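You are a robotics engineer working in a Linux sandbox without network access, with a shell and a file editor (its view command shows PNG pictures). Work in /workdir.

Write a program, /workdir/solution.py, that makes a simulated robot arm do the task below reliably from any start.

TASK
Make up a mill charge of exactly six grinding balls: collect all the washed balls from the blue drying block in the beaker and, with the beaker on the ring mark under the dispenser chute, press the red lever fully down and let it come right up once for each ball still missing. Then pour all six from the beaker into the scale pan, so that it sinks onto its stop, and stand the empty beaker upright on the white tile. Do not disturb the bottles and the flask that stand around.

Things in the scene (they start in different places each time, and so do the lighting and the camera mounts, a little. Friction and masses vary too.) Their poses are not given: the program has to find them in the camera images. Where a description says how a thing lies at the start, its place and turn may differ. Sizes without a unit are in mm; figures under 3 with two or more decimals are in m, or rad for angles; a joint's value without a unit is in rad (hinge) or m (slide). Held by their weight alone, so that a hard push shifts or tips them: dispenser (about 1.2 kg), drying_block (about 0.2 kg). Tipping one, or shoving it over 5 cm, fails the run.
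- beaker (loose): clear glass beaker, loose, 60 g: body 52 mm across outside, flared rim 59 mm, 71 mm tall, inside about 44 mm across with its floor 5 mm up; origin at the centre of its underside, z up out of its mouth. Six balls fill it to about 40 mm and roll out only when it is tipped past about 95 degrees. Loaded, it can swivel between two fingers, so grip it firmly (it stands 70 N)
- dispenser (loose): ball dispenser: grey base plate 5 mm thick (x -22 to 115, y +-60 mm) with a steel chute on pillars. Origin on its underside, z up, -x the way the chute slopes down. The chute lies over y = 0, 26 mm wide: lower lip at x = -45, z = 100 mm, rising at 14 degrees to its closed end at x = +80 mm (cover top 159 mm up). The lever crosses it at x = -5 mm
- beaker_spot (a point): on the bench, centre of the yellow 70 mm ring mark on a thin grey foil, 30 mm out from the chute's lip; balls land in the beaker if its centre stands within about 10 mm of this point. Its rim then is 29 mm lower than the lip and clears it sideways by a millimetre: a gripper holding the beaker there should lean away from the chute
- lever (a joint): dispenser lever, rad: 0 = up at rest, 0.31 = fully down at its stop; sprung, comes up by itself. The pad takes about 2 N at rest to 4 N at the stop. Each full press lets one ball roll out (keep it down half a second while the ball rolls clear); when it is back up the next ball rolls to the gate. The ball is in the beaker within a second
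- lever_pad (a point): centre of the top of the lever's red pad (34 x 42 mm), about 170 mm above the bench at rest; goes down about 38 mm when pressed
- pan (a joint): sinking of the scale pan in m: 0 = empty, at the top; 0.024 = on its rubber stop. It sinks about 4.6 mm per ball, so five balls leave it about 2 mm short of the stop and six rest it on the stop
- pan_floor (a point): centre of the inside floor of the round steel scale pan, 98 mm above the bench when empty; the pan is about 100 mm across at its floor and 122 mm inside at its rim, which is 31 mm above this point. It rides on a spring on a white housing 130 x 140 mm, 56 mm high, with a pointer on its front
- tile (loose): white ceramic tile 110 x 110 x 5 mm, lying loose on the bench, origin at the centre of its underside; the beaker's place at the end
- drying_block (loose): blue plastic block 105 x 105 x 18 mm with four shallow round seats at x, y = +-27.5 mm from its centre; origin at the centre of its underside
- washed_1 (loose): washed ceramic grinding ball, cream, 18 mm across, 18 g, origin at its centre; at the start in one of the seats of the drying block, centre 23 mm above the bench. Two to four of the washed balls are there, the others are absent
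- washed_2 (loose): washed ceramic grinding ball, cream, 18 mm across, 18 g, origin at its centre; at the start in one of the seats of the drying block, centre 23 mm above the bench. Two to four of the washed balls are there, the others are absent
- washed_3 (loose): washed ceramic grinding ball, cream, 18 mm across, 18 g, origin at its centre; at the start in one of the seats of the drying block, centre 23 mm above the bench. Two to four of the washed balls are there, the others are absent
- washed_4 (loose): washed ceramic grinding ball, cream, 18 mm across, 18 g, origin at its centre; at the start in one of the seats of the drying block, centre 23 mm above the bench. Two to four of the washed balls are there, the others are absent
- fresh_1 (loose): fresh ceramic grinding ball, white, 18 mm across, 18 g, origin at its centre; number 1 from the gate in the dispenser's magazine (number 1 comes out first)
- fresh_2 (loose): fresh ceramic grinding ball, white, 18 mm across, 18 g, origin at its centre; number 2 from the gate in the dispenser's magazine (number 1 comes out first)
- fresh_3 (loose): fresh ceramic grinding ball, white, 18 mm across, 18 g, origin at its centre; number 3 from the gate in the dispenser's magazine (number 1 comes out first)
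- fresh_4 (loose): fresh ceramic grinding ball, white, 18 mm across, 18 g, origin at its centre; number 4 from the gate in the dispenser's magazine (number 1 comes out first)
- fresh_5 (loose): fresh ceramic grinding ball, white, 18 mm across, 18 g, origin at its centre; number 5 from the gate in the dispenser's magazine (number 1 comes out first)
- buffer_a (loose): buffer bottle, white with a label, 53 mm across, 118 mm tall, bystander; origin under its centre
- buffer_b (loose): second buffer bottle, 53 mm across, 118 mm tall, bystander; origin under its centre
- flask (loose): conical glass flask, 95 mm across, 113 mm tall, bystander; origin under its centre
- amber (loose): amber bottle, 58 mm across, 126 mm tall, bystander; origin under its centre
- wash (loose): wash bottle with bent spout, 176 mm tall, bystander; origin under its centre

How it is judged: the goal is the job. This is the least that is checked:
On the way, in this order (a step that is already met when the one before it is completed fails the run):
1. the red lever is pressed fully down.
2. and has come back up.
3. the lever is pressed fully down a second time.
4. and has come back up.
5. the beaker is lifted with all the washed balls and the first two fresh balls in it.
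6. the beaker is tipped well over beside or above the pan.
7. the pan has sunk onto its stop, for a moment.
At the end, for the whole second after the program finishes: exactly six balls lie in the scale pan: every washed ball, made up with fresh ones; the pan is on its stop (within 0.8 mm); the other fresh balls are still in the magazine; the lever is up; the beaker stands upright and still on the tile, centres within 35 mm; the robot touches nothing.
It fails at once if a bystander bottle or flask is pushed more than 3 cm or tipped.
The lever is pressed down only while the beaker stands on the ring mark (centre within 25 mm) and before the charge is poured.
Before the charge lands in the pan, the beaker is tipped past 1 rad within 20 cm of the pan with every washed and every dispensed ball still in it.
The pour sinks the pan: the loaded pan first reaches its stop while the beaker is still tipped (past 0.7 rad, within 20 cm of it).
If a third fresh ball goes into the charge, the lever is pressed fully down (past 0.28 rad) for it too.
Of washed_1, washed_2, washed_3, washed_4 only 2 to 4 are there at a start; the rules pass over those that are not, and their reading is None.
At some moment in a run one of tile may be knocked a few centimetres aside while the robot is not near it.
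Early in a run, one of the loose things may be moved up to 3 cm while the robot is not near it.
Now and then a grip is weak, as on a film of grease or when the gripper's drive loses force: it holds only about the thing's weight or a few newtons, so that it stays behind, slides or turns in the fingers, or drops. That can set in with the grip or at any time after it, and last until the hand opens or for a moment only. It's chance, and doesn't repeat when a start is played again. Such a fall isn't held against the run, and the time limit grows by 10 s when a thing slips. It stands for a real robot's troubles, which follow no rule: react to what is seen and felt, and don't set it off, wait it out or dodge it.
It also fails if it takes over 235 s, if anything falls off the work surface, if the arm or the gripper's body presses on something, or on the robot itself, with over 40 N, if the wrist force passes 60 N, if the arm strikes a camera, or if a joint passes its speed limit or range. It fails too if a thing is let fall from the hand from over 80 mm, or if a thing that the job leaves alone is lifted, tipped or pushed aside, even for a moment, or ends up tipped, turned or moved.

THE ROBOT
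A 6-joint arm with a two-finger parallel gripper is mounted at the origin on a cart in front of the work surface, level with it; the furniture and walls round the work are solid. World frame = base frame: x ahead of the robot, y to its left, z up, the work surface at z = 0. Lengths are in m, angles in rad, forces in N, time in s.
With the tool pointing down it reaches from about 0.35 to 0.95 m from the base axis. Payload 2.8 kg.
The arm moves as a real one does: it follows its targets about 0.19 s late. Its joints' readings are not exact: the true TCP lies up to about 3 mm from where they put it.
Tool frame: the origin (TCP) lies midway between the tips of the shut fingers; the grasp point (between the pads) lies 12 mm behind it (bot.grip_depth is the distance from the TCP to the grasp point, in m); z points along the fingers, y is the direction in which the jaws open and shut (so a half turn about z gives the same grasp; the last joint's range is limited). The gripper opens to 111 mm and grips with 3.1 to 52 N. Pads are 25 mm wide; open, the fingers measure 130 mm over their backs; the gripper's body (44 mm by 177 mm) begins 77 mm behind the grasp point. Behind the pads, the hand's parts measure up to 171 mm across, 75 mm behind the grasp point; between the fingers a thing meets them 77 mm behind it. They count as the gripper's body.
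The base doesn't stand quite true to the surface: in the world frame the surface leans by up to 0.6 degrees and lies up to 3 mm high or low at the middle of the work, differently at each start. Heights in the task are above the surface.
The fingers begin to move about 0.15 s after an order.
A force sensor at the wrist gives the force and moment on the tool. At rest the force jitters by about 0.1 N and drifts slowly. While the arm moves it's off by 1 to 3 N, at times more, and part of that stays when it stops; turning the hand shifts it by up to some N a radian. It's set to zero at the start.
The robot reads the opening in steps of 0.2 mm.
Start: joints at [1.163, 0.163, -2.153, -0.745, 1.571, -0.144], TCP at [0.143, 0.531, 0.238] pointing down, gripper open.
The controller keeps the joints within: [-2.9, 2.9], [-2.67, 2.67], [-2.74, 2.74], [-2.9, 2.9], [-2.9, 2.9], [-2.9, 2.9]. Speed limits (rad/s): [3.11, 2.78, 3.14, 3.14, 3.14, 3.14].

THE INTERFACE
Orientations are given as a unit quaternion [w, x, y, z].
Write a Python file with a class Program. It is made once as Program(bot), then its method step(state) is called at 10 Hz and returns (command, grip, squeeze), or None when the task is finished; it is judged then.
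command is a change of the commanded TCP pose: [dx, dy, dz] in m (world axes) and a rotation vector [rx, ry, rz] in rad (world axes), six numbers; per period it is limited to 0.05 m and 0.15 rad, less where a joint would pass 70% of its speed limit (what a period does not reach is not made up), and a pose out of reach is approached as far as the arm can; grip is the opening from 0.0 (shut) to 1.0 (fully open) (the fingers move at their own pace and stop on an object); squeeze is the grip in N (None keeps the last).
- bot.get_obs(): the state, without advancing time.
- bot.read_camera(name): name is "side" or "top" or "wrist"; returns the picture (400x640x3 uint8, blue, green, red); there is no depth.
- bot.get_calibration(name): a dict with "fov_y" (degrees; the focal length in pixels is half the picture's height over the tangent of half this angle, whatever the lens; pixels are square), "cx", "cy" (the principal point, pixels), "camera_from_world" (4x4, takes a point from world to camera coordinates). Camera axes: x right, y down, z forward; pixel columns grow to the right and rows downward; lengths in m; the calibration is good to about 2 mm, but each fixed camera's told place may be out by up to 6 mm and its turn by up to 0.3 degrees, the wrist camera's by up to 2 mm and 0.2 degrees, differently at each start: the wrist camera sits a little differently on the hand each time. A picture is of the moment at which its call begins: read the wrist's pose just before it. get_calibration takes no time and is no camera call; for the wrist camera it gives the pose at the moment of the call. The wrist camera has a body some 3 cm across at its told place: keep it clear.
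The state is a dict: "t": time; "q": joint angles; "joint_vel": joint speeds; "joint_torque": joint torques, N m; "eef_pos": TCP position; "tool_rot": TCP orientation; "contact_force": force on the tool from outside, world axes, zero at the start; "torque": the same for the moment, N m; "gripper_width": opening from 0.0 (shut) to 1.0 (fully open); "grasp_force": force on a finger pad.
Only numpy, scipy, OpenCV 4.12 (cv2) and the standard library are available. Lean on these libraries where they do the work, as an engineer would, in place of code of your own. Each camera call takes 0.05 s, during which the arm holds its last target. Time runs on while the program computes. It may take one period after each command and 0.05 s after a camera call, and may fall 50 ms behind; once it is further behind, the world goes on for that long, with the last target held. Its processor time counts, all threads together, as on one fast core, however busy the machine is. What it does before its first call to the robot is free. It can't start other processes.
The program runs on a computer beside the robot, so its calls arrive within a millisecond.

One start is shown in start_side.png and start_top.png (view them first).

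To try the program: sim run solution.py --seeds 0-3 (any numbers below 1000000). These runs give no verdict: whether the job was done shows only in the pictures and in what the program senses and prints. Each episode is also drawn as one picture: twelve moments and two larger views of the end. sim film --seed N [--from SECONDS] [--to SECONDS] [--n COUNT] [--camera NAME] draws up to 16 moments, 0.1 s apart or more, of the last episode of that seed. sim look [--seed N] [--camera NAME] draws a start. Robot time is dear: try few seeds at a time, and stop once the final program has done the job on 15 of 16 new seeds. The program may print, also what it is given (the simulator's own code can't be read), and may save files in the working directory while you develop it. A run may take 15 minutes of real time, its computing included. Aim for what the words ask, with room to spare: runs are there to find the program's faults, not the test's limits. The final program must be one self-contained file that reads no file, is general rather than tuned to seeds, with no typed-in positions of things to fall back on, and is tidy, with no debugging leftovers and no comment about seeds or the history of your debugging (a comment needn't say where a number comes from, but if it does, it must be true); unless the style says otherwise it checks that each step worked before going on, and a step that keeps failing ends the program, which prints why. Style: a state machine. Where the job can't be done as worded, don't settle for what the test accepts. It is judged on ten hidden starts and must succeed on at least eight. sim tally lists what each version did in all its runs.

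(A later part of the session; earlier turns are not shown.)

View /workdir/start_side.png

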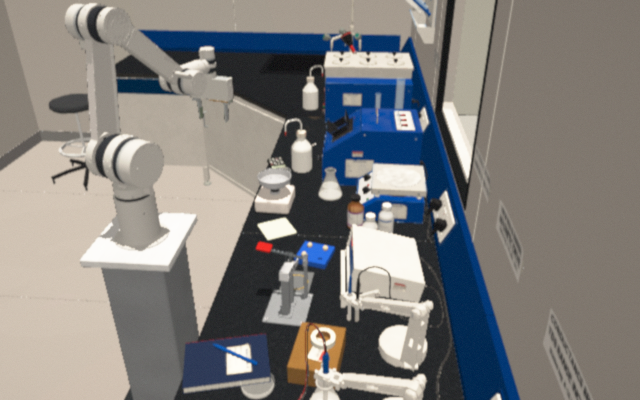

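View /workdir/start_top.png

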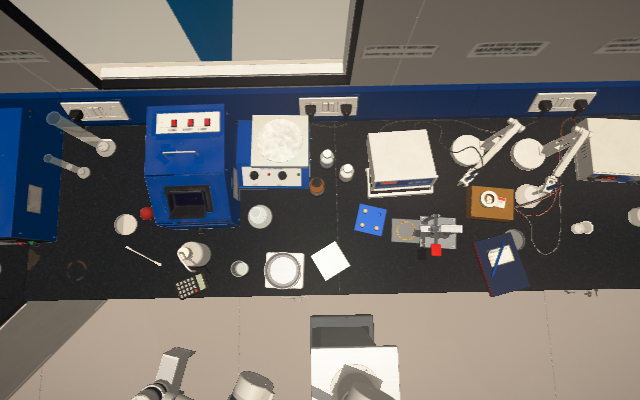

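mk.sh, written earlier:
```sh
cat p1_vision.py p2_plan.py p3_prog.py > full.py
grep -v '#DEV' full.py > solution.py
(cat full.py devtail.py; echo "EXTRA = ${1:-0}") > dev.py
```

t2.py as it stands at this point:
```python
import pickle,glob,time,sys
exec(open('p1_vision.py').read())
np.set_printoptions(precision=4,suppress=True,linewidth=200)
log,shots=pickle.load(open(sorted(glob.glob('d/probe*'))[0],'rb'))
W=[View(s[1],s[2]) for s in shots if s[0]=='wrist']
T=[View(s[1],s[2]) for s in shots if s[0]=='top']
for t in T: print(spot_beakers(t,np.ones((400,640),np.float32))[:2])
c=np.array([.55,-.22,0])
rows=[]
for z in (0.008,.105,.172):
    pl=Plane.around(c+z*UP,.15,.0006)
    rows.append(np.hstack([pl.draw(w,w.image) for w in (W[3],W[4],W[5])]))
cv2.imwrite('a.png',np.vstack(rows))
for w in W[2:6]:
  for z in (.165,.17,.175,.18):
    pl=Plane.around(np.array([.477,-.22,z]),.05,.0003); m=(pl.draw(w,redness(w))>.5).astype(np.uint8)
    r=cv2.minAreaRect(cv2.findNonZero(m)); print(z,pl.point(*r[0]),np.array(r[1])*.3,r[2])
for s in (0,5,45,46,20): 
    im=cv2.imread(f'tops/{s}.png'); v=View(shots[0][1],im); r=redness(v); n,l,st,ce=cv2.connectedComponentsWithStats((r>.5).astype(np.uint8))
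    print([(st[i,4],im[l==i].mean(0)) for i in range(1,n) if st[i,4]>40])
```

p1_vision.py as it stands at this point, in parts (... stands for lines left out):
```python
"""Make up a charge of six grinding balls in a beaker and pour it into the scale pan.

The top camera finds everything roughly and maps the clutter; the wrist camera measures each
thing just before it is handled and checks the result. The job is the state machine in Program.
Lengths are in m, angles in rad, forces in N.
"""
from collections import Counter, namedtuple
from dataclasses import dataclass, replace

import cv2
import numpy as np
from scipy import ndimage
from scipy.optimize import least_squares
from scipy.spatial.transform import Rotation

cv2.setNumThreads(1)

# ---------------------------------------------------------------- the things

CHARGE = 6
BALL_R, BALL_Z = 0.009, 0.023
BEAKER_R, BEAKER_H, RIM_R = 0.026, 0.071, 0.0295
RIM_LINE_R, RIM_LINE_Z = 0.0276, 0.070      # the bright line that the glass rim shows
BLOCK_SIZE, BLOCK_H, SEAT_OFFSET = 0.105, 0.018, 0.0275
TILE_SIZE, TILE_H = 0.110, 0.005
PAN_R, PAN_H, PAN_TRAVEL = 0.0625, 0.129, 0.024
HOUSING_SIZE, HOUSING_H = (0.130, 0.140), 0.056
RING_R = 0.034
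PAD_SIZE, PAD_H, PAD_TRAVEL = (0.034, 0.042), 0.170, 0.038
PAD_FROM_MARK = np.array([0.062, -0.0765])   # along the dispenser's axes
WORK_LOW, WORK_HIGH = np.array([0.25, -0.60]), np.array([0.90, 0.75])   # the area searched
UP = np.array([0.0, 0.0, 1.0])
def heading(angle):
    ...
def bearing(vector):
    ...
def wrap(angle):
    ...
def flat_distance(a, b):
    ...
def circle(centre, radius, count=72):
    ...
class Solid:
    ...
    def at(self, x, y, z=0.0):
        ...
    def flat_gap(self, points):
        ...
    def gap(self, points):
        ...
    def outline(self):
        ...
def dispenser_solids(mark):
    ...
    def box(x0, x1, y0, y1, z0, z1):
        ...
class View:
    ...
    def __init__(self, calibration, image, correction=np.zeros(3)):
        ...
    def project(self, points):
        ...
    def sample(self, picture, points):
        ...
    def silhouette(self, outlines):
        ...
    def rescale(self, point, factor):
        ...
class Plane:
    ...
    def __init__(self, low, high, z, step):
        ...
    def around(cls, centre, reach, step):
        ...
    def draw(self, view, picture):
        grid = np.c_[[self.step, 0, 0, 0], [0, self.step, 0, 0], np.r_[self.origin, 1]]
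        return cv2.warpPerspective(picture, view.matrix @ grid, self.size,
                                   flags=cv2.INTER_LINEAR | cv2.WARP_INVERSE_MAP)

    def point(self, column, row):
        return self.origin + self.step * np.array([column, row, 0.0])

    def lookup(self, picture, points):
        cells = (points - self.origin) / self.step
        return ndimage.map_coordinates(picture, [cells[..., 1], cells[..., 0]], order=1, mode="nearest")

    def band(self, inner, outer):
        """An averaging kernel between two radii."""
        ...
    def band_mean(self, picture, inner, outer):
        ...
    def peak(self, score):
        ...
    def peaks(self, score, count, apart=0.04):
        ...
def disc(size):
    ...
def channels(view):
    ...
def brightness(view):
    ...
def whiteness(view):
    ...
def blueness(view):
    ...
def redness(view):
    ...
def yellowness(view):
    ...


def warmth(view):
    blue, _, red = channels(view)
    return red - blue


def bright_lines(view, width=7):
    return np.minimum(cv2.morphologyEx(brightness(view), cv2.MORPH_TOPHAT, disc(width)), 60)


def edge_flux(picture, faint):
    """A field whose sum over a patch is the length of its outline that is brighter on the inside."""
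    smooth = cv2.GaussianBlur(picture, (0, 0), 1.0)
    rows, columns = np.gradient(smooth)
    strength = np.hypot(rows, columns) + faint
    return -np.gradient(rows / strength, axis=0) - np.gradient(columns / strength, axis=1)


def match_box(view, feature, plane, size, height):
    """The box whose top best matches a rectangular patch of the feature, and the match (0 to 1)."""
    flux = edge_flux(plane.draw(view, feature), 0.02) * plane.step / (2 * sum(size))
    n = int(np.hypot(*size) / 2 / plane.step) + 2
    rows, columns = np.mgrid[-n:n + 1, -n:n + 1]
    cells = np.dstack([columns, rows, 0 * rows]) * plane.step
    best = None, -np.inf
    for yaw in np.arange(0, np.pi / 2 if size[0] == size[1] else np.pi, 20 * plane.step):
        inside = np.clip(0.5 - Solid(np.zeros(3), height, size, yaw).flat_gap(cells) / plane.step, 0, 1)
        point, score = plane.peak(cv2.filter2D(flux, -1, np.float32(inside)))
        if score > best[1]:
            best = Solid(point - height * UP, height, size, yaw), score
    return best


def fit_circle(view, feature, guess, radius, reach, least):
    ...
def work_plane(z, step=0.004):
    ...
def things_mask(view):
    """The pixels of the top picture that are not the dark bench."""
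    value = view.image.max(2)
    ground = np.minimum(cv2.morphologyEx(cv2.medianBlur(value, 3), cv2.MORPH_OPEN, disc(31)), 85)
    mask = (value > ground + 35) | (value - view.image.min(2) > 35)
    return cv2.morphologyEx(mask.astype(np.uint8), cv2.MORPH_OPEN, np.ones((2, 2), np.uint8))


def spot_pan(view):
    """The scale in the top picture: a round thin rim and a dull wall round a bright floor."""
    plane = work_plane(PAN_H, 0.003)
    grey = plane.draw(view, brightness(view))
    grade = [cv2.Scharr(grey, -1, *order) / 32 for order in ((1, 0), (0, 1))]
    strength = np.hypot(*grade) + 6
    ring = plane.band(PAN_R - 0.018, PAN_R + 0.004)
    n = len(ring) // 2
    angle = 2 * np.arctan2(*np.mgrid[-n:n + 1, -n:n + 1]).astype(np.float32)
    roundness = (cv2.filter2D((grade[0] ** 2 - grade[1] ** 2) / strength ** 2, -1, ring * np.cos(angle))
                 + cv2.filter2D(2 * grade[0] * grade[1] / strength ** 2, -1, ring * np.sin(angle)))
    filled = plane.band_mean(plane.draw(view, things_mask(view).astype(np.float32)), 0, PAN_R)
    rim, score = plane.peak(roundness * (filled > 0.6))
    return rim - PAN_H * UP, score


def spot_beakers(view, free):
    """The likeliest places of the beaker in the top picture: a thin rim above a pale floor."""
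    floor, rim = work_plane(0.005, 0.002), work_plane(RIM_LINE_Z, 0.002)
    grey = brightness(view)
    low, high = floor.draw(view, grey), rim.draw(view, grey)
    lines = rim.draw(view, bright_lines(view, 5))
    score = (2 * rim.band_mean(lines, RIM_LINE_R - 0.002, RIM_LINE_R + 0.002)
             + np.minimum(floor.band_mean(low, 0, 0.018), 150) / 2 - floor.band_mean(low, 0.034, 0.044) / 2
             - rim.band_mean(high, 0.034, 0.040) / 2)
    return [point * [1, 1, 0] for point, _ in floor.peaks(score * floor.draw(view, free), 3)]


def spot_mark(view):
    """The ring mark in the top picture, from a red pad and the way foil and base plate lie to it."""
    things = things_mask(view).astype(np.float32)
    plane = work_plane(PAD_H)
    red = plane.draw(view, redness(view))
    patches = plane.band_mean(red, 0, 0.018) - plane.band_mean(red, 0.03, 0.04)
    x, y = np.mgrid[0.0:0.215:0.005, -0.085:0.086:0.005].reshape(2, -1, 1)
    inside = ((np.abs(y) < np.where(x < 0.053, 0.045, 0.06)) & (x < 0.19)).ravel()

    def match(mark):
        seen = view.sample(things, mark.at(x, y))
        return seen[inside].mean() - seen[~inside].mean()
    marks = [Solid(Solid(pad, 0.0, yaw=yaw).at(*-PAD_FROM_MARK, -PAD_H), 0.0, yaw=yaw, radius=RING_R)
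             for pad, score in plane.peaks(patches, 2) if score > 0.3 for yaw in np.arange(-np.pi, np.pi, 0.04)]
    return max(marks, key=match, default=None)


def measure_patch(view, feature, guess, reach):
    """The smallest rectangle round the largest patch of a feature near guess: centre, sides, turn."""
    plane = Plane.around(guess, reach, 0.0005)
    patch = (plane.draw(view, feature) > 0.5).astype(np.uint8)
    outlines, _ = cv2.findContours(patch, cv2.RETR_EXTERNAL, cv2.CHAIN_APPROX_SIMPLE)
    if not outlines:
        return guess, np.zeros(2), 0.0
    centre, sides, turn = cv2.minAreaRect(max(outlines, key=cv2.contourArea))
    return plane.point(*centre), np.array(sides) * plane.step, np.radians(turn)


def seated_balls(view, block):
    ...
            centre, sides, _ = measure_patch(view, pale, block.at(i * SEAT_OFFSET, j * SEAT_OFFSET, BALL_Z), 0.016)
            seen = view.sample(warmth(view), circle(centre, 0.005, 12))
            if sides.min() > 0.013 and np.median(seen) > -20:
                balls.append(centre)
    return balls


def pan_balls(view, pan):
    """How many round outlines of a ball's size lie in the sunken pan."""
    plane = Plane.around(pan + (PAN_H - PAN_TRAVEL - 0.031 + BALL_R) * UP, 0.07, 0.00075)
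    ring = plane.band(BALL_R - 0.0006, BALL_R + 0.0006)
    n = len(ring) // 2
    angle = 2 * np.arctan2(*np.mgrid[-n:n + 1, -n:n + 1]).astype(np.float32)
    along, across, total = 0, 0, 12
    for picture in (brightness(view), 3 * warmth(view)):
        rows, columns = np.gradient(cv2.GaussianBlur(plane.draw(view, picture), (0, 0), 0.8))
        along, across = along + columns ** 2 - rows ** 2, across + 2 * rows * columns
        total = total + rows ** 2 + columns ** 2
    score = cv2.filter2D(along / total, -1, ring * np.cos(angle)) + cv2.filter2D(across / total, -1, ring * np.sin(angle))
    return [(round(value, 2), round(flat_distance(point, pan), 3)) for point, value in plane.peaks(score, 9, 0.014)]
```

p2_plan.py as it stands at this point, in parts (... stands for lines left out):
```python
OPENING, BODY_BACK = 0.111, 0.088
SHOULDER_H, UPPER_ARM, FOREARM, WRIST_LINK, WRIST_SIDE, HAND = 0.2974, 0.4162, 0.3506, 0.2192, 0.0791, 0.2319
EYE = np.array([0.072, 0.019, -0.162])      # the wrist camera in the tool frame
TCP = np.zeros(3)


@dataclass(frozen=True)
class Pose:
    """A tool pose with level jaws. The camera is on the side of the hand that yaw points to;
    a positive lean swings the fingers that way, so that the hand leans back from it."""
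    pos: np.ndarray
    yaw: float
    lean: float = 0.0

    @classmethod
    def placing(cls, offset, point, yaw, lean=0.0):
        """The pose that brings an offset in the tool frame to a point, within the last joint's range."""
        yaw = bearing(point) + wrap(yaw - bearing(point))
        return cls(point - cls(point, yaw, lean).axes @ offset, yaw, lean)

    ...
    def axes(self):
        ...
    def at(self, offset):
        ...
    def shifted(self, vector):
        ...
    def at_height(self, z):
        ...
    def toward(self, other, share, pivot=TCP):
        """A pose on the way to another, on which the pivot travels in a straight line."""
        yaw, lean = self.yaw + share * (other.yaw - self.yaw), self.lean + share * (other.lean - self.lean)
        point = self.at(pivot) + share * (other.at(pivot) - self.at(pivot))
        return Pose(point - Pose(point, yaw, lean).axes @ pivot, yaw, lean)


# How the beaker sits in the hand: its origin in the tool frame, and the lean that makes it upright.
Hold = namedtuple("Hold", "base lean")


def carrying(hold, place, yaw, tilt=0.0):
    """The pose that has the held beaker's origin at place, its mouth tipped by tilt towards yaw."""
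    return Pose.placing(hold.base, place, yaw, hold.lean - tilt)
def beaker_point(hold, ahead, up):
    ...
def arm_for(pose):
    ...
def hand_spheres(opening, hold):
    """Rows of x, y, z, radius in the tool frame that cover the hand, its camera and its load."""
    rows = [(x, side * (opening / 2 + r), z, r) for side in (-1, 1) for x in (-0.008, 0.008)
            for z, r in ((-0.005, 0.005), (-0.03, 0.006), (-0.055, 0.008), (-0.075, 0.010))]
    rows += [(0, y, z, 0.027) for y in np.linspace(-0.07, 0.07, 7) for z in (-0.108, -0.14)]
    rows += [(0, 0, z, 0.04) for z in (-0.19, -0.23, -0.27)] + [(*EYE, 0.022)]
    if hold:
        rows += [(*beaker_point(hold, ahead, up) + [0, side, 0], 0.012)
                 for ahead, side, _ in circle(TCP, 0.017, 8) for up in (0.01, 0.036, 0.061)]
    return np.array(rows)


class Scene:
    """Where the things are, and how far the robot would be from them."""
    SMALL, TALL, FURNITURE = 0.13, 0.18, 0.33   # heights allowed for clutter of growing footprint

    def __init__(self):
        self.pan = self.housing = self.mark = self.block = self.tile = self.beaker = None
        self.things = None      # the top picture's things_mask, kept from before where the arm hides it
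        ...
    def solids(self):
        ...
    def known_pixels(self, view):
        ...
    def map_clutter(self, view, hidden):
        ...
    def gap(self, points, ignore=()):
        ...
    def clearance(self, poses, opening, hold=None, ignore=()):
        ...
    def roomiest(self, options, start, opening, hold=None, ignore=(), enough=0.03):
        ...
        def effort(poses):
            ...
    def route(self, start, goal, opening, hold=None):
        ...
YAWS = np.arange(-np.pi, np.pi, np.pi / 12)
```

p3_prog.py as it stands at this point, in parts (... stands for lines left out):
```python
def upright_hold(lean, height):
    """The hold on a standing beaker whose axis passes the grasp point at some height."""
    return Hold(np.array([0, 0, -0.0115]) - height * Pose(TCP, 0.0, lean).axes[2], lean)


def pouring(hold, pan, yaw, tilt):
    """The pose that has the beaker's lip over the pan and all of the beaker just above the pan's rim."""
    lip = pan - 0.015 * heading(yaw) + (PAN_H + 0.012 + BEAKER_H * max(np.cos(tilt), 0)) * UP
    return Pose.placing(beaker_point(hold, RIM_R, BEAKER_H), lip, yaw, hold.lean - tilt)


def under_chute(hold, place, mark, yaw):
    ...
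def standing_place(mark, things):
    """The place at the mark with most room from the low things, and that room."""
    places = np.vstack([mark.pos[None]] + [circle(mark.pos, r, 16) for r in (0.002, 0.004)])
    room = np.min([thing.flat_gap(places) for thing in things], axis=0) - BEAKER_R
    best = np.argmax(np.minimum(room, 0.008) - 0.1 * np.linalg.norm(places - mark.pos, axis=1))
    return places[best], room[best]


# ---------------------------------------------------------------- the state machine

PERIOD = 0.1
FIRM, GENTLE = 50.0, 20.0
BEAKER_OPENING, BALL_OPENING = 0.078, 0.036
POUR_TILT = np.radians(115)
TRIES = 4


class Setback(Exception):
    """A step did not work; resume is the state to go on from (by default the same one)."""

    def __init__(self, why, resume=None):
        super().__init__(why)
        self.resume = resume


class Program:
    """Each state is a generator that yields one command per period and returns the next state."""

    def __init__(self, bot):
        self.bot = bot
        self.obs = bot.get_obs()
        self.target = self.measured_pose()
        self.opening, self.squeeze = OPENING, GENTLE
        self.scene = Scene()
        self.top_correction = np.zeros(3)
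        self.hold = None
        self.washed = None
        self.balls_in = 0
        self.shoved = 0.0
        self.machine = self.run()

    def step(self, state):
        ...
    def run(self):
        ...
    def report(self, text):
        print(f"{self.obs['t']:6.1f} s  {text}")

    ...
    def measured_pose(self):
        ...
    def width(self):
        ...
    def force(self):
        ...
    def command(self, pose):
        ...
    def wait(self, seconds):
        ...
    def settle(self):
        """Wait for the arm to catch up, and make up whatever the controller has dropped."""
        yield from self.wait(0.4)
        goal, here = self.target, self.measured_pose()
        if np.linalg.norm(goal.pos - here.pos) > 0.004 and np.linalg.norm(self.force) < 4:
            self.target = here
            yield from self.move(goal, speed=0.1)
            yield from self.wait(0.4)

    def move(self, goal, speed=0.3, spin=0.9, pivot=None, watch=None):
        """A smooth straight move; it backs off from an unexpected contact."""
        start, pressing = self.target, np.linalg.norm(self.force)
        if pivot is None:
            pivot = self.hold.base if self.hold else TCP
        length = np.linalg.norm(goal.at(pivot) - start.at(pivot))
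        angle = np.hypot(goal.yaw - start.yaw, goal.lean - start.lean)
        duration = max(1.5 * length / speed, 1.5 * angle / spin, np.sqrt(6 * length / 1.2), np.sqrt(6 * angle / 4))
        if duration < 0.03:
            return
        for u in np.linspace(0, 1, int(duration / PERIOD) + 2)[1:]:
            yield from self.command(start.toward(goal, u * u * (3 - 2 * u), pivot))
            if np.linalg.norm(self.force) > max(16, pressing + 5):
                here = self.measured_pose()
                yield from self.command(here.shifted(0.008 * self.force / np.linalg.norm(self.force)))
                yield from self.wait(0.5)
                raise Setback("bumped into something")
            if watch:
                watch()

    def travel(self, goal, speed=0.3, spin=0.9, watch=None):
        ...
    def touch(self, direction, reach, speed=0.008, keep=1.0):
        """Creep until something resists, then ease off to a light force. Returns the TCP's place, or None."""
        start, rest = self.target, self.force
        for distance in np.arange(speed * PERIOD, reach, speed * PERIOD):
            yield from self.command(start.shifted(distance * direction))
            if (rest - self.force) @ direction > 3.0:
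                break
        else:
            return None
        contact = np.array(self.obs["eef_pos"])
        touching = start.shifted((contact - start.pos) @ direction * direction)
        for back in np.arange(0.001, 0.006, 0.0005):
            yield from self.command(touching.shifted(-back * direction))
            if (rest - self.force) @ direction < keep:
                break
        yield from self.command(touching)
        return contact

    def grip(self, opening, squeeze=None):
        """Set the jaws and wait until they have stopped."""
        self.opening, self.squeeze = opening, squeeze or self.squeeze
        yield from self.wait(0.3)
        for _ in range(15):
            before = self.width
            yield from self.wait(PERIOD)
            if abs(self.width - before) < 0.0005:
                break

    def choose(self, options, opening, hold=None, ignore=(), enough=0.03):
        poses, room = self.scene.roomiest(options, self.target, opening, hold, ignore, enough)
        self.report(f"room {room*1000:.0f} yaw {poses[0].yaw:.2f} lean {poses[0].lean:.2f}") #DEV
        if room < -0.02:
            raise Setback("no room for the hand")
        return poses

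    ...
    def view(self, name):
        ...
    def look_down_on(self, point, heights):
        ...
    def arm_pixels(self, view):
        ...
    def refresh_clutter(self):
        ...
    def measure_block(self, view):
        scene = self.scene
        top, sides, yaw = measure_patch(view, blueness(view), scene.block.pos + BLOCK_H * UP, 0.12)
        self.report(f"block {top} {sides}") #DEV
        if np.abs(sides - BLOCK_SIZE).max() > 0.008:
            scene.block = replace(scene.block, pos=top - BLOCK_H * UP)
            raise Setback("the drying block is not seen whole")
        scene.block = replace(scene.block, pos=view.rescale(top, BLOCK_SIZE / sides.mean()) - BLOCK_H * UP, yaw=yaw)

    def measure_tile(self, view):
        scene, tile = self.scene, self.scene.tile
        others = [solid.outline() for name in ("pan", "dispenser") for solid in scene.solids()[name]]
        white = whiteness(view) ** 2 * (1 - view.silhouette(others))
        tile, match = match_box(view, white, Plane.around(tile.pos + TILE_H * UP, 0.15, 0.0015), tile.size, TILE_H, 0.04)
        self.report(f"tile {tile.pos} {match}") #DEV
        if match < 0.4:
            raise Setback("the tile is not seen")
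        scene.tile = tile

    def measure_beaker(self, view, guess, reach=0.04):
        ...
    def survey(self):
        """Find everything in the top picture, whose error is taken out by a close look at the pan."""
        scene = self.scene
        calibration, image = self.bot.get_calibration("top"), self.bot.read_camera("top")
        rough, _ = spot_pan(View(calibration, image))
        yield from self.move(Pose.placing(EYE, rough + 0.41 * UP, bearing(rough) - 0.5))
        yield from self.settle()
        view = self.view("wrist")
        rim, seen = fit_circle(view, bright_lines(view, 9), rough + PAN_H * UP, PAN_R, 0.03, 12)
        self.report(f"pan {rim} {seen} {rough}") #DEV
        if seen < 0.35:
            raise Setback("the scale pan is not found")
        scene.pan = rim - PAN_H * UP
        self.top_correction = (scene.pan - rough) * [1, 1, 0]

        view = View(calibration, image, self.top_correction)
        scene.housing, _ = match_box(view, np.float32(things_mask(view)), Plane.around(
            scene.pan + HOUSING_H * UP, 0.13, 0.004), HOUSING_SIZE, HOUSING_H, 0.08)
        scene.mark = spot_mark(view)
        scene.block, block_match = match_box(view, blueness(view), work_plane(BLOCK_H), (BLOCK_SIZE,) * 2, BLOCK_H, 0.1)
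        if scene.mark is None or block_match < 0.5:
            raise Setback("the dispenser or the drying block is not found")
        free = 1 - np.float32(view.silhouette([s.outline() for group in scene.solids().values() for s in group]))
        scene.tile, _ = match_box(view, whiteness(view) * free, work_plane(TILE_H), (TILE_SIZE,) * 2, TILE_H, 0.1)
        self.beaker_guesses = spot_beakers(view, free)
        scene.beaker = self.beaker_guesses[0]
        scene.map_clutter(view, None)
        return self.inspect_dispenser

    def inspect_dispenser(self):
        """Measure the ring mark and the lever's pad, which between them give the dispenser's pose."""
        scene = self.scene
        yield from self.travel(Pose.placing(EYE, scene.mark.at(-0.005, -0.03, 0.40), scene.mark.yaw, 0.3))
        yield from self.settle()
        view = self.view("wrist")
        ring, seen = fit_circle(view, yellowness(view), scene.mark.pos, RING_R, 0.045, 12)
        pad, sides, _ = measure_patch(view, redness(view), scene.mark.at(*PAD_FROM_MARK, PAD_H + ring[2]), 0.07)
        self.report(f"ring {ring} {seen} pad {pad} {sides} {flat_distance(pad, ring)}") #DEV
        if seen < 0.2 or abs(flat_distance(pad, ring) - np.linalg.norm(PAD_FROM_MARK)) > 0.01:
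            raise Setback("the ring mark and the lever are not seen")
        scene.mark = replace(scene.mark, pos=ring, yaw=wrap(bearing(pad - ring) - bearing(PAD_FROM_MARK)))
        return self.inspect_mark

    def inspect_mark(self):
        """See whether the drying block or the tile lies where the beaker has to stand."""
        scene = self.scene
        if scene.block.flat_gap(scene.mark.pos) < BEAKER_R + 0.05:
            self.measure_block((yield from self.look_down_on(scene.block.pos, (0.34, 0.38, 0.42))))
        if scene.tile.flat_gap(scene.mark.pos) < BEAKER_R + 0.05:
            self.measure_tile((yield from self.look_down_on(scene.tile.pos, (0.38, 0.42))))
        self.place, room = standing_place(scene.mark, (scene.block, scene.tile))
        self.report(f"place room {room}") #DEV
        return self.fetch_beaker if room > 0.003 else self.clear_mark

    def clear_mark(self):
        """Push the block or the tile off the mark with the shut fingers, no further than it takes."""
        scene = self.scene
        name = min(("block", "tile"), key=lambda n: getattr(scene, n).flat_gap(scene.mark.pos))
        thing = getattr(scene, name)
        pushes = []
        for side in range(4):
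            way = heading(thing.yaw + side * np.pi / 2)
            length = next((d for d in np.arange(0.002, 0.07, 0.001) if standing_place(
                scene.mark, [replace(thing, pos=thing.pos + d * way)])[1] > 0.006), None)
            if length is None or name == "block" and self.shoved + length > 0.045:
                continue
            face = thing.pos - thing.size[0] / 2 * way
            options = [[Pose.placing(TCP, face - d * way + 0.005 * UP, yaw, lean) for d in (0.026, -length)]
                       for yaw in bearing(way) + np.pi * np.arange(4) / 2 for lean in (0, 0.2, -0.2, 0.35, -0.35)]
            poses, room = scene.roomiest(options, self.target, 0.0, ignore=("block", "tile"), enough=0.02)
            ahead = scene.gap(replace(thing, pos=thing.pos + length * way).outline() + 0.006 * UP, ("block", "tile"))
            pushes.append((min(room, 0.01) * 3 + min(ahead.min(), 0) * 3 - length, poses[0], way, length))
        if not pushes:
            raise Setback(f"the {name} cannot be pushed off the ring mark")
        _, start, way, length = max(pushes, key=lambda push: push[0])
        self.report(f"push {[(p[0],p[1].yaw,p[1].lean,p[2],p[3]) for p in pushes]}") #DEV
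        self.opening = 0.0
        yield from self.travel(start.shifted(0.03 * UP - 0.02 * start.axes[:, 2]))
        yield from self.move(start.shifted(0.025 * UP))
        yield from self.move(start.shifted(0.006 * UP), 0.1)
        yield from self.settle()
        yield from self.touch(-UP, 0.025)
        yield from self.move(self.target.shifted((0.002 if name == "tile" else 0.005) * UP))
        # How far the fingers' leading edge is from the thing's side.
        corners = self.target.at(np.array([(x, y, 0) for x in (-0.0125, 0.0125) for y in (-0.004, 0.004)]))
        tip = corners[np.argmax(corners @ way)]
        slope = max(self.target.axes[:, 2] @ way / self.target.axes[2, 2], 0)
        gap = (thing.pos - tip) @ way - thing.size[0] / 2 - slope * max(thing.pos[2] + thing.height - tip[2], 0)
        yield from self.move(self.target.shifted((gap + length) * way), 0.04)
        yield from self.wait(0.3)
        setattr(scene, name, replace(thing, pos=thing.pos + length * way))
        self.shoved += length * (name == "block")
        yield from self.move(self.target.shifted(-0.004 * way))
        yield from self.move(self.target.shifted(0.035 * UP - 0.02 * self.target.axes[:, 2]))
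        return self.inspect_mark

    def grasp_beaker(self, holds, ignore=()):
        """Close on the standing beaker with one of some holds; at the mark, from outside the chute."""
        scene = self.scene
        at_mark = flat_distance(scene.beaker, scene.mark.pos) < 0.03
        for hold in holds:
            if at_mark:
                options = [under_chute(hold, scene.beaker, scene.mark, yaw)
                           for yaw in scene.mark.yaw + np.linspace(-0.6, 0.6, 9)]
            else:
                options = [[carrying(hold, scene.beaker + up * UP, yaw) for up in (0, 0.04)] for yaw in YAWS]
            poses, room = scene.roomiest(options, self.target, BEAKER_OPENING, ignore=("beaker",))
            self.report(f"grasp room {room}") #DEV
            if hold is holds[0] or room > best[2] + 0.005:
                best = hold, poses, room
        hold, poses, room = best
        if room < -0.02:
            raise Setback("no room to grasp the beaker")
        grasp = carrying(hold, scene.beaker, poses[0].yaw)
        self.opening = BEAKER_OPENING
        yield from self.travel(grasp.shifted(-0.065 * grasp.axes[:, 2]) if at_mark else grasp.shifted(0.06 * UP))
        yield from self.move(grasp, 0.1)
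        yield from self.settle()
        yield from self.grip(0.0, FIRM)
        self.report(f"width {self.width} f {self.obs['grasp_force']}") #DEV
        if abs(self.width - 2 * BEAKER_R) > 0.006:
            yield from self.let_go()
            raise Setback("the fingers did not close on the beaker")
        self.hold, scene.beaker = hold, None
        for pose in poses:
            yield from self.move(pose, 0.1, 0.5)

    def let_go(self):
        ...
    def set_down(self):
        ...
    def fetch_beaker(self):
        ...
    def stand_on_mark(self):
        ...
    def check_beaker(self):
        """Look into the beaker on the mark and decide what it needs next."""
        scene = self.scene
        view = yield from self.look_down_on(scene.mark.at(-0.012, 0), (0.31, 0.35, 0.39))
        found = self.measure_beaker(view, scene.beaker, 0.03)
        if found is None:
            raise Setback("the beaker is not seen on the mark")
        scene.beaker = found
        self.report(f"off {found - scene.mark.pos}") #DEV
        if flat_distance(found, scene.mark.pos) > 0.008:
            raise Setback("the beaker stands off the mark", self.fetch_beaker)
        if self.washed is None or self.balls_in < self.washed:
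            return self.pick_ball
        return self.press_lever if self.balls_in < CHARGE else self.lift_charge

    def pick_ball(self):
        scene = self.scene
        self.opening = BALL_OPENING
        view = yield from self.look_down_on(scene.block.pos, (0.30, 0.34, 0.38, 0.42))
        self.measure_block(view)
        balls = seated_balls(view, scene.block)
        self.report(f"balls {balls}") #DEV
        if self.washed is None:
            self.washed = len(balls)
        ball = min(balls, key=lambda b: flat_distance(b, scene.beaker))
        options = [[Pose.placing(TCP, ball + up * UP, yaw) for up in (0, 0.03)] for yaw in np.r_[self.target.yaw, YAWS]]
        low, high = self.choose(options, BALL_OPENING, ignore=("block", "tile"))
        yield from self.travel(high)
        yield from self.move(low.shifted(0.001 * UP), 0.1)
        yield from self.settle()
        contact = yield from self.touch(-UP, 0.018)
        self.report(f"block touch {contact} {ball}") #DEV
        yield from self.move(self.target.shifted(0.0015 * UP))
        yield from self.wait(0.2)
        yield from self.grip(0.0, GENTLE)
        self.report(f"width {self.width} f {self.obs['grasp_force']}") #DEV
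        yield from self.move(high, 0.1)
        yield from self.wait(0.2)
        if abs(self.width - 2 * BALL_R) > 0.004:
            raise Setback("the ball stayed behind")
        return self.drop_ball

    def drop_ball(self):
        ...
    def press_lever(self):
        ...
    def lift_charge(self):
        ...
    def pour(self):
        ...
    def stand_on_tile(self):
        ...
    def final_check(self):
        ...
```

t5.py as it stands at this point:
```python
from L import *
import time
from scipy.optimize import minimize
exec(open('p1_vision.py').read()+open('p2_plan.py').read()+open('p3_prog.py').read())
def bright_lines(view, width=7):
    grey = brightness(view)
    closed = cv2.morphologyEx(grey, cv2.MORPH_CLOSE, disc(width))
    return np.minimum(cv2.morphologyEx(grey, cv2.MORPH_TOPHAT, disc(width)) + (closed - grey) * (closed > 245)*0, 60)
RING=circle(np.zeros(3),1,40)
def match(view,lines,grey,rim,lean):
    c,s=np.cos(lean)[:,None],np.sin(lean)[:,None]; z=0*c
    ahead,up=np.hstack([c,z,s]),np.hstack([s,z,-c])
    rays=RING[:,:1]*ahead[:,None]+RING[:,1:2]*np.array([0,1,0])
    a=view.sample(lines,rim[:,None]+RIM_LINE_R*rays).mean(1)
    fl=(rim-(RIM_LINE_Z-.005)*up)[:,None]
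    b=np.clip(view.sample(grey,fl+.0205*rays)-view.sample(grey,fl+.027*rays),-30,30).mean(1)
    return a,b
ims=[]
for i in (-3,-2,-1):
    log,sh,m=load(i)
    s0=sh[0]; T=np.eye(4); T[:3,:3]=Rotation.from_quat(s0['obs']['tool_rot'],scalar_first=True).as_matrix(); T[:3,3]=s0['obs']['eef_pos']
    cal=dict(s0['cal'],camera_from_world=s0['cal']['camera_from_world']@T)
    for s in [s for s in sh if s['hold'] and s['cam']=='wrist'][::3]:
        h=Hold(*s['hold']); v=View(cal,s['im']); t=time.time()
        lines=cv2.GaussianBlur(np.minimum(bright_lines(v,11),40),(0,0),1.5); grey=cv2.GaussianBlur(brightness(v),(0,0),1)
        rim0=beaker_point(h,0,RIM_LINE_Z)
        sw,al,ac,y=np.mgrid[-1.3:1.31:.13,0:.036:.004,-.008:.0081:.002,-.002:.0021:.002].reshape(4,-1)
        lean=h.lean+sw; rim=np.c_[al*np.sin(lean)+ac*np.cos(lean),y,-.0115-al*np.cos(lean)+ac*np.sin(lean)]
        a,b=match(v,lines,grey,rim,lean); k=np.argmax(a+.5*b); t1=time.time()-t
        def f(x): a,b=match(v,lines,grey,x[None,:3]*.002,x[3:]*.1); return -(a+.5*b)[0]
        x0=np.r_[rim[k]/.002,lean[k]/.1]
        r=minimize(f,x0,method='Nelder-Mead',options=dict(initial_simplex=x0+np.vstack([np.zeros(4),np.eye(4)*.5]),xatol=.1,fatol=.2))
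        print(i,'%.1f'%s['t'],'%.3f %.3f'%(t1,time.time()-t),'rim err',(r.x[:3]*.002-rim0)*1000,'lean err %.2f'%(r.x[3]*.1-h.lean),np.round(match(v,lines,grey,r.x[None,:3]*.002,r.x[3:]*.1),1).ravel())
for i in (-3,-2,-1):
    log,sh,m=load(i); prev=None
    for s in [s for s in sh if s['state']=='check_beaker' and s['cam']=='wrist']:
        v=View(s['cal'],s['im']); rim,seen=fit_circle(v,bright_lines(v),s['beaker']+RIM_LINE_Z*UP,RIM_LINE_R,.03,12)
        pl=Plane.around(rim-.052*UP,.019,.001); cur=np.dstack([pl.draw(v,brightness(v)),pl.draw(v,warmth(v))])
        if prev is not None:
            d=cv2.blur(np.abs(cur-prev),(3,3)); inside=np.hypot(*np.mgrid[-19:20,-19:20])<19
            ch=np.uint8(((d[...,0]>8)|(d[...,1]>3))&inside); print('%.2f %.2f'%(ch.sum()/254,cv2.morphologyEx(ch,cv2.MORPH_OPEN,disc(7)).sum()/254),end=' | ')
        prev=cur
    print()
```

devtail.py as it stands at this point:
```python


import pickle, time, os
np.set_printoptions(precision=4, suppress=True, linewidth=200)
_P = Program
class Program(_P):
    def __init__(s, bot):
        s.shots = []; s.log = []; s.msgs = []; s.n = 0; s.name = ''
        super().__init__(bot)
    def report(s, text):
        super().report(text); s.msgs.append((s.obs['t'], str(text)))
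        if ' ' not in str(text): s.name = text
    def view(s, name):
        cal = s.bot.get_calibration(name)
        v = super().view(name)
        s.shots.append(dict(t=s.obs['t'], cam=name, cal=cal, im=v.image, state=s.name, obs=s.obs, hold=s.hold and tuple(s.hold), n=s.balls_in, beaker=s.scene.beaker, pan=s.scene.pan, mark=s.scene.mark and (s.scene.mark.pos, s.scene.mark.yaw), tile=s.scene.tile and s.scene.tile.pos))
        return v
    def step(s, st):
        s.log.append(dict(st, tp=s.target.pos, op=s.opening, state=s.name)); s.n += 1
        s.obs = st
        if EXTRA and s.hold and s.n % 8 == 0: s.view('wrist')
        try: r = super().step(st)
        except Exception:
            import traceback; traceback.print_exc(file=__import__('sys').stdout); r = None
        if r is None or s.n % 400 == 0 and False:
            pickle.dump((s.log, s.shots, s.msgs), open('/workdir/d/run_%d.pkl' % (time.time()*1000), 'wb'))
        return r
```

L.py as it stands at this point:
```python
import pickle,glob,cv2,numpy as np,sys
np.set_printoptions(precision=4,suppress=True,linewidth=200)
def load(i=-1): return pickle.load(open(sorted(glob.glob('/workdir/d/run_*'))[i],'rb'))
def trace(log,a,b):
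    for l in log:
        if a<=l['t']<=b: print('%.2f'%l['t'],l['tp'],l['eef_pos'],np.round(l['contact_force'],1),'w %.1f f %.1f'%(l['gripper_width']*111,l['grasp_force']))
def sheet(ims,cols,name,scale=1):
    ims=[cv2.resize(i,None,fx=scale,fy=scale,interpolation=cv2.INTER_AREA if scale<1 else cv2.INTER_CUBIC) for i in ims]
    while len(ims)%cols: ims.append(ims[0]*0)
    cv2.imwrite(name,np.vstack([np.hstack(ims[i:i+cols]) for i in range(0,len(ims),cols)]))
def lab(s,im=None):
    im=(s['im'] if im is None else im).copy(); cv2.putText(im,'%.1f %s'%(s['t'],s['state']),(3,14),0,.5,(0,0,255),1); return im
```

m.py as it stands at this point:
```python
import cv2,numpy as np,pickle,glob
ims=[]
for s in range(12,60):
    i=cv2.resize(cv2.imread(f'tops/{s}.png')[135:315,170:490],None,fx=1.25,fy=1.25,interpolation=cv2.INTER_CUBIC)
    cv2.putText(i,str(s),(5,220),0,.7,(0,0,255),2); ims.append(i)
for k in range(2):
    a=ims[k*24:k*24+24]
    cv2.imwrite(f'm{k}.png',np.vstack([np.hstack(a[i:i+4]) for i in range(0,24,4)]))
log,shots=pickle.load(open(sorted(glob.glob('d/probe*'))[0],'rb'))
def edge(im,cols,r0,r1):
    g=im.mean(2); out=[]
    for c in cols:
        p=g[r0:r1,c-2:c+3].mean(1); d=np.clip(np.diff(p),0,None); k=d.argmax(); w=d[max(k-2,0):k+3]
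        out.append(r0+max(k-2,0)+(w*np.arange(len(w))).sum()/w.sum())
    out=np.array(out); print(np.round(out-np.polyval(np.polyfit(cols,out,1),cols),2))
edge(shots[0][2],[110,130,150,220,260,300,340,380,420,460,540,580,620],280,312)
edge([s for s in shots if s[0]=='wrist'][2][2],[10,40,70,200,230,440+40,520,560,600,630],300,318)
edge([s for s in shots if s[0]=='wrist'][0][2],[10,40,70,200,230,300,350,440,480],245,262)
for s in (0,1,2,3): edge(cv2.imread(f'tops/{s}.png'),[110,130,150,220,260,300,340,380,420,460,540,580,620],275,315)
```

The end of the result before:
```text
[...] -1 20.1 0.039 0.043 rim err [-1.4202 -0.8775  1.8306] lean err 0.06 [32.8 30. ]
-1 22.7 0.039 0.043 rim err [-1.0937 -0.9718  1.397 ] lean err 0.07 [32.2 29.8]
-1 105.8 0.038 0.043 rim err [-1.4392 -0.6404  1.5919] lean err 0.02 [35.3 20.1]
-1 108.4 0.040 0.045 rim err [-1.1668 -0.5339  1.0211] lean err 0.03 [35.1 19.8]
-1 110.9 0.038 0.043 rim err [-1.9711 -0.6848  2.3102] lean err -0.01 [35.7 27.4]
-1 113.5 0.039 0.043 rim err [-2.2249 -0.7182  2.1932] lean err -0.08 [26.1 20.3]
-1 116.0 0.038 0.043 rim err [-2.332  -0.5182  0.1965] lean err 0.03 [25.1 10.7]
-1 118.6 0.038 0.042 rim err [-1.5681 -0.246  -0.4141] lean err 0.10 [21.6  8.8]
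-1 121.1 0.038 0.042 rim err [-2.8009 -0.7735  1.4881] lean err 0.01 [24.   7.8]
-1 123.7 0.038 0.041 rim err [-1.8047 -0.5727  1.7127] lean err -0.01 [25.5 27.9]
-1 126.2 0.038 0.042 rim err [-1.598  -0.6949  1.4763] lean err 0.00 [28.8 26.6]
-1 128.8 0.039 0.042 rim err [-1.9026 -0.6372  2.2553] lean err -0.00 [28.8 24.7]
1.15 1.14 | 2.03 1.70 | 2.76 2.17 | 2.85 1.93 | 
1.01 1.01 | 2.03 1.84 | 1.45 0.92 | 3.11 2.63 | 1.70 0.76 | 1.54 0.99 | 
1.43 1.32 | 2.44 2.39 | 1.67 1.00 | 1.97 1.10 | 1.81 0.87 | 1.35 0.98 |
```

```bash
cd /workdir; python3 - <<'E'
s=open('p1_vision.py').read()
s=s.replace("0.0276, 0.070 ","0.0276, 0.0685")
s=s.replace("from scipy.optimize import least_squares","from scipy.optimize import least_squares, minimize")
s=s.replace("PAN_R, PAN_H, PAN_TRAVEL = 0.0625, 0.129, 0.024","PAN_R, PAN_H, PAN_DEPTH, PAN_TRAVEL = 0.0625, 0.129, 0.031, 0.024")
a=s.index("def bright_lines");b=s.index("def edge_flux")
s=s[:a]+'''def rim_lines(view, width=7):
    """Thin bright lines and, where the ground is glaring white, thin dark ones."""
    grey = brightness(view)
    ground = cv2.morphologyEx(grey, cv2.MORPH_CLOSE, disc(width))
    glare = cv2.blur(np.float32(grey > 243), (2 * width + 1,) * 2) > 0.4
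    return np.minimum(np.where(glare & (ground > 243), ground - grey,
                               cv2.morphologyEx(grey, cv2.MORPH_TOPHAT, disc(width))), 60)


def roundness(plane, pictures, inner, outer, faint):
    """For each cell, how well the edges between two radii run round it (0 to 1)."""
    along, across, total = 0, 0, faint ** 2
    for picture in pictures:
        rows, columns = np.gradient(cv2.GaussianBlur(picture, (0, 0), 0.8))
        along, across = along + columns ** 2 - rows ** 2, across + 2 * rows * columns
        total = total + rows ** 2 + columns ** 2
    ring = plane.band(inner, outer)
    n = len(ring) // 2
    angle = 2 * np.float32(np.arctan2(*np.mgrid[-n:n + 1, -n:n + 1]))
    return cv2.filter2D(along / total, -1, ring * np.cos(angle)) + cv2.filter2D(across / total, -1, ring * np.sin(angle))


'''+s[b:]
s=s.replace("bright_lines(view, 5)","cv2.morphologyEx(grey, cv2.MORPH_TOPHAT, disc(5)).clip(0, 60)")
a=s.index("def spot_pan");b=s.index("def spot_beakers")
s=s[:a]+'''def spot_pan(view):
    """The scale in the top picture, by the rings that the pan's rim, wall and floor make."""
    plane = work_plane(PAN_H, 0.003)
    rings = roundness(plane, [plane.draw(view, brightness(view))], PAN_R - 0.018, PAN_R + 0.004, 8)
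    filled = plane.band_mean(plane.draw(view, np.float32(things_mask(view))), 0, PAN_R)
    return plane.peak(rings * (filled > 0.6))[0] - PAN_H * UP


'''+s[b:]
a=s.index("def pan_balls")
s=s[:a]+'''def round_things(view, plane, count):
    """The likeliest places of balls whose centres lie in a plane, each with its roundness."""
    pictures = [plane.draw(view, brightness(view)), 3 * plane.draw(view, warmth(view))]
    return plane.peaks(roundness(plane, pictures, BALL_R - 0.0007, BALL_R + 0.0007, 3.5), count, 0.014)


def count_in_pan(view, rim):
    plane = Plane.around(rim - (PAN_DEPTH - BALL_R) * UP, 0.07, 0.00075)
    found = round_things(view, plane, 9)
    print("pan balls", [round(v, 2) for _, v in found]) #DEV
    return sum(score > 0.55 and flat_distance(point, rim) < 0.052 for point, score in found)


def loose_balls(view, centre, reach):
    """Ball-sized pale round things that lie low within reach of a place, best first."""
    plane = Plane.around(centre * [1, 1, 0] + 0.014 * UP, reach, 0.001)
    pale = brightness(view)
    return [point for point, score in round_things(view, plane, 12)
            if score > 0.6 and view.sample(pale, circle(point, 0.004, 8)).mean() > 80
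            and view.sample(warmth(view), circle(point, 0.004, 8)).mean() > 0]


def beaker_contents(view, beaker):
    """Brightness and warmth of what lies in the beaker, on a grid centred on it."""
    plane = Plane.around(beaker + 0.017 * UP, 0.019, 0.001)
    return np.dstack([plane.draw(view, brightness(view)), plane.draw(view, warmth(view))])


def contents_change(before, after):
    """The area that differs between two looks into the beaker, in balls."""
    changed = (cv2.blur(np.abs(after - before), (3, 3)) > [7, 3]).any(2) & (disc(len(after)) > 0)
    return cv2.morphologyEx(np.uint8(changed), cv2.MORPH_OPEN, disc(7)).sum() * 1e-6 / (np.pi * BALL_R ** 2)
'''
s=s.replace('''def match_box(view, feature, plane, size, height):
    """The box whose top best matches a rectangular patch of the feature, and the match (0 to 1)."""
    flux = edge_flux(plane.draw(view, feature), 0.02) * plane.step / (2 * sum(size))
''','''def match_box(view, feature, size, height, near=None, step=0.004):
    """The box whose top best matches a rectangular patch of the feature, and the match (0 to 1)."""
    plane = work_plane(height) if near is None else Plane.around(near + height * UP, 0.16, step)
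    flux = edge_flux(plane.draw(view, feature), 0.02) * plane.step / (2 * sum(size))
    allowed = 1 if near is None else np.float32(np.linalg.norm((plane.points() - near)[..., :2], axis=2) < 0.07)
''').replace("plane.peak(cv2.filter2D(flux, -1, np.float32(inside)))","plane.peak(allowed * cv2.filter2D(flux, -1, np.float32(inside)))")
s=s.replace('''    def lookup(''','''    def points(self):
        rows, columns = np.mgrid[:self.size[1], :self.size[0]]
        return self.origin + self.step * np.dstack([columns, rows, 0 * rows])

    def lookup(''')
a=s.index("def spot_mark");b=s.index("def measure_patch")
s=s[:a]+'''def red_patches(view):
    """Up to two places in the top picture that could be the lever's pad."""
    plane = work_plane(PAD_H)
    red = plane.draw(view, redness(view))
    patches = plane.band_mean(red, 0, 0.018) - plane.band_mean(red, 0.03, 0.04)
    return [point for point, score in plane.peaks(patches, 2) if score > 0.3]


def spot_mark(view):
    """The ring mark in the top picture, from a red pad and the way foil and base plate lie to it."""
    things = np.float32(things_mask(view))
    x, y = np.mgrid[0.0:0.215:0.005, -0.085:0.086:0.005].reshape(2, -1, 1)
    inside = ((np.abs(y) < np.where(x < 0.053, 0.045, 0.06)) & (x < 0.19)).ravel()

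    def match(mark):
        seen = view.sample(things, mark.at(x, y))
        return seen[inside].mean() - seen[~inside].mean()
    marks = [Solid(Solid(pad, 0.0, yaw=yaw).at(*-PAD_FROM_MARK, -PAD_H), 0.0, yaw=yaw, radius=RING_R)
             for pad in red_patches(view) for yaw in np.arange(-np.pi, np.pi, 0.04)]
    return max(marks, key=match, default=None)


'''+s[b:]
open('p1_vision.py','w').write(s)
E
cat > p2_plan.py <<'E'


# ---------------------------------------------------------------- the arm and what is in its way

OPENING = 0.111
SHOULDER_H, UPPER_ARM, FOREARM, WRIST_LINK, WRIST_SIDE, HAND = 0.2974, 0.4162, 0.3506, 0.2192, 0.0791, 0.2319
TCP = np.zeros(3)                           # places in the tool frame
GRASP = np.array([0.0, 0.0, -0.0115])
EYE = np.array([0.072, 0.019, -0.162])
YAWS = np.arange(-np.pi, np.pi, np.pi / 12)


@dataclass(frozen=True)
class Pose:
    """A tool pose with level jaws. The camera is on the side of the hand that yaw points to;
    a positive lean swings the fingers that way, so that the hand leans back from it."""
    pos: np.ndarray
    yaw: float
    lean: float = 0.0

    @classmethod
    def placing(cls, offset, point, yaw, lean=0.0):
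        """The pose that brings an offset in the tool frame to a point, within the last joint's range."""
        yaw = bearing(point) + wrap(yaw - bearing(point))
        return cls(point - cls(point, yaw, lean).axes @ offset, yaw, lean)

    @cached_property
    def axes(self):
        ahead, c, s = heading(self.yaw), np.cos(self.lean), np.sin(self.lean)
        return np.column_stack([c * ahead + s * UP, heading(self.yaw - np.pi / 2), s * ahead - c * UP])

    def at(self, offset):
        return self.pos + offset @ self.axes.T

    def shifted(self, vector):
        return replace(self, pos=self.pos + vector)

    def raised(self, rise):
        return self.shifted(rise * UP)

    def withdrawn(self, distance):
        return self.shifted(-distance * self.axes[:, 2])

    def toward(self, other, share, pivot=TCP):
        """A pose on the way to another, on which the pivot travels in a straight line."""
        yaw, lean = self.yaw + share * (other.yaw - self.yaw), self.lean + share * (other.lean - self.lean)
        point = self.at(pivot) + share * (other.at(pivot) - self.at(pivot))
        return Pose(point - Pose(point, yaw, lean).axes @ pivot, yaw, lean)

    def steps_to(self, other, pivot=TCP):
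        turn = np.hypot(other.yaw - self.yaw, other.lean - self.lean)
        count = 2 + int(max(np.linalg.norm(other.pos - self.pos) / 0.025, turn / 0.2))
        return [self.toward(other, share, pivot) for share in np.linspace(0, 1, count)]


@dataclass(frozen=True)
class Hold:
    """How the beaker sits in the hand: its origin in the tool frame, and the lean that makes it upright."""
    base: np.ndarray
    lean: float

    @classmethod
    def at_height(cls, height, lean):
        """The hold on a standing beaker whose axis passes the grasp point at some height."""
        return cls(GRASP - cls(TCP, lean).point(0, height), lean)

    def point(self, ahead, up):
        """A point in the beaker's middle plane, in the tool frame."""
        return self.base + np.array([ahead, 0, up]) @ Pose(TCP, 0.0, self.lean).axes

    def pose(self, place, yaw, tilt=0.0):
        """The pose that has the beaker's origin at place, its mouth tipped by tilt towards yaw."""
        return Pose.placing(self.base, place, yaw, self.lean - tilt)

    def pouring(self, pan, yaw, tilt):
        """The pose that has the beaker's lip over the pan and all of the beaker just above the pan's rim."""
        lip = pan - 0.015 * heading(yaw) + (PAN_H + 0.012 + BEAKER_H * max(np.cos(tilt), 0)) * UP
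        return Pose.placing(self.point(RIM_R, BEAKER_H), lip, yaw, self.lean - tilt)

    def lifting(self, place, yaw, mark):
        """The poses that lift the beaker off a place; at the mark its rim is tipped out from under the lip."""
        if flat_distance(place, mark.pos) > 0.03:
            return [self.pose(place + up * UP, yaw) for up in (0.007, 0.045)]
        return [self.pose(place - out * heading(mark.yaw) + up * UP, yaw, tilt)
                for out, up, tilt in ((0, 0.007, 0), (0, 0.013, -0.16), (0.003, 0.028, -0.16), (0.04, 0.05, 0))]


class HeldBeaker:
    """Finds the beaker in the hand, in a wrist picture calibrated in the tool frame."""
    RAYS = circle(TCP, 1.0, 40)

    def __init__(self, view):
        self.view = view
        self.lines = cv2.GaussianBlur(np.minimum(rim_lines(view, 11), 40), (0, 0), 1.5)
        self.grey = cv2.GaussianBlur(brightness(view), (0, 0), 1.0)

    def match(self, rims, leans):
        """How well rim and floor show, for rows of rim centres and leans."""
        c, s = np.cos(leans)[:, None], np.sin(leans)[:, None]
        rays = self.RAYS[:, :1] * np.hstack([c, 0 * c, s])[:, None] + self.RAYS * [0, 1, 0]
        floors = (rims - (RIM_LINE_Z - 0.005) * np.hstack([s, 0 * c, -c]))[:, None]
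        step = self.view.sample(self.grey, floors + 0.0205 * rays) - self.view.sample(self.grey, floors + 0.027 * rays)
        return (self.view.sample(self.lines, rims[:, None] + RIM_LINE_R * rays) + step.clip(-30, 30) / 2).mean(1)

    def refine(self, rim, lean):
        scale = np.array([0.002, 0.002, 0.002, 0.1])
        start = np.r_[rim, lean] / scale
        fit = minimize(lambda v: -self.match((v * scale)[None, :3], (v * scale)[3:])[0], start, method="Nelder-Mead",
                       options={"initial_simplex": start + 0.5 * np.eye(5, 4), "xatol": 0.1, "fatol": 0.2})
        *rim, lean = fit.x * scale
        return Hold(rim - Hold(TCP, lean).point(0, RIM_LINE_Z), lean), -fit.fun

    def near(self, hold):
        return self.refine(hold.point(0, RIM_LINE_Z), hold.lean)

    def anywhere(self, hold):
        """Search all the ways in which the beaker can have slid and swivelled between the pads."""
        lean, up, ahead = np.mgrid[-1.3:1.5:0.14, -0.008:0.04:0.004, -0.012:0.0121:0.002].reshape(3, -1)
        c, s = np.cos(lean), np.sin(lean)
        rims = GRASP + np.c_[up * s + ahead * c, np.full_like(up, hold.base[1]), ahead * s - up * c]
        best = self.match(rims, lean).argmax()
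        return self.refine(rims[best], lean[best])


def arm_for(pose):
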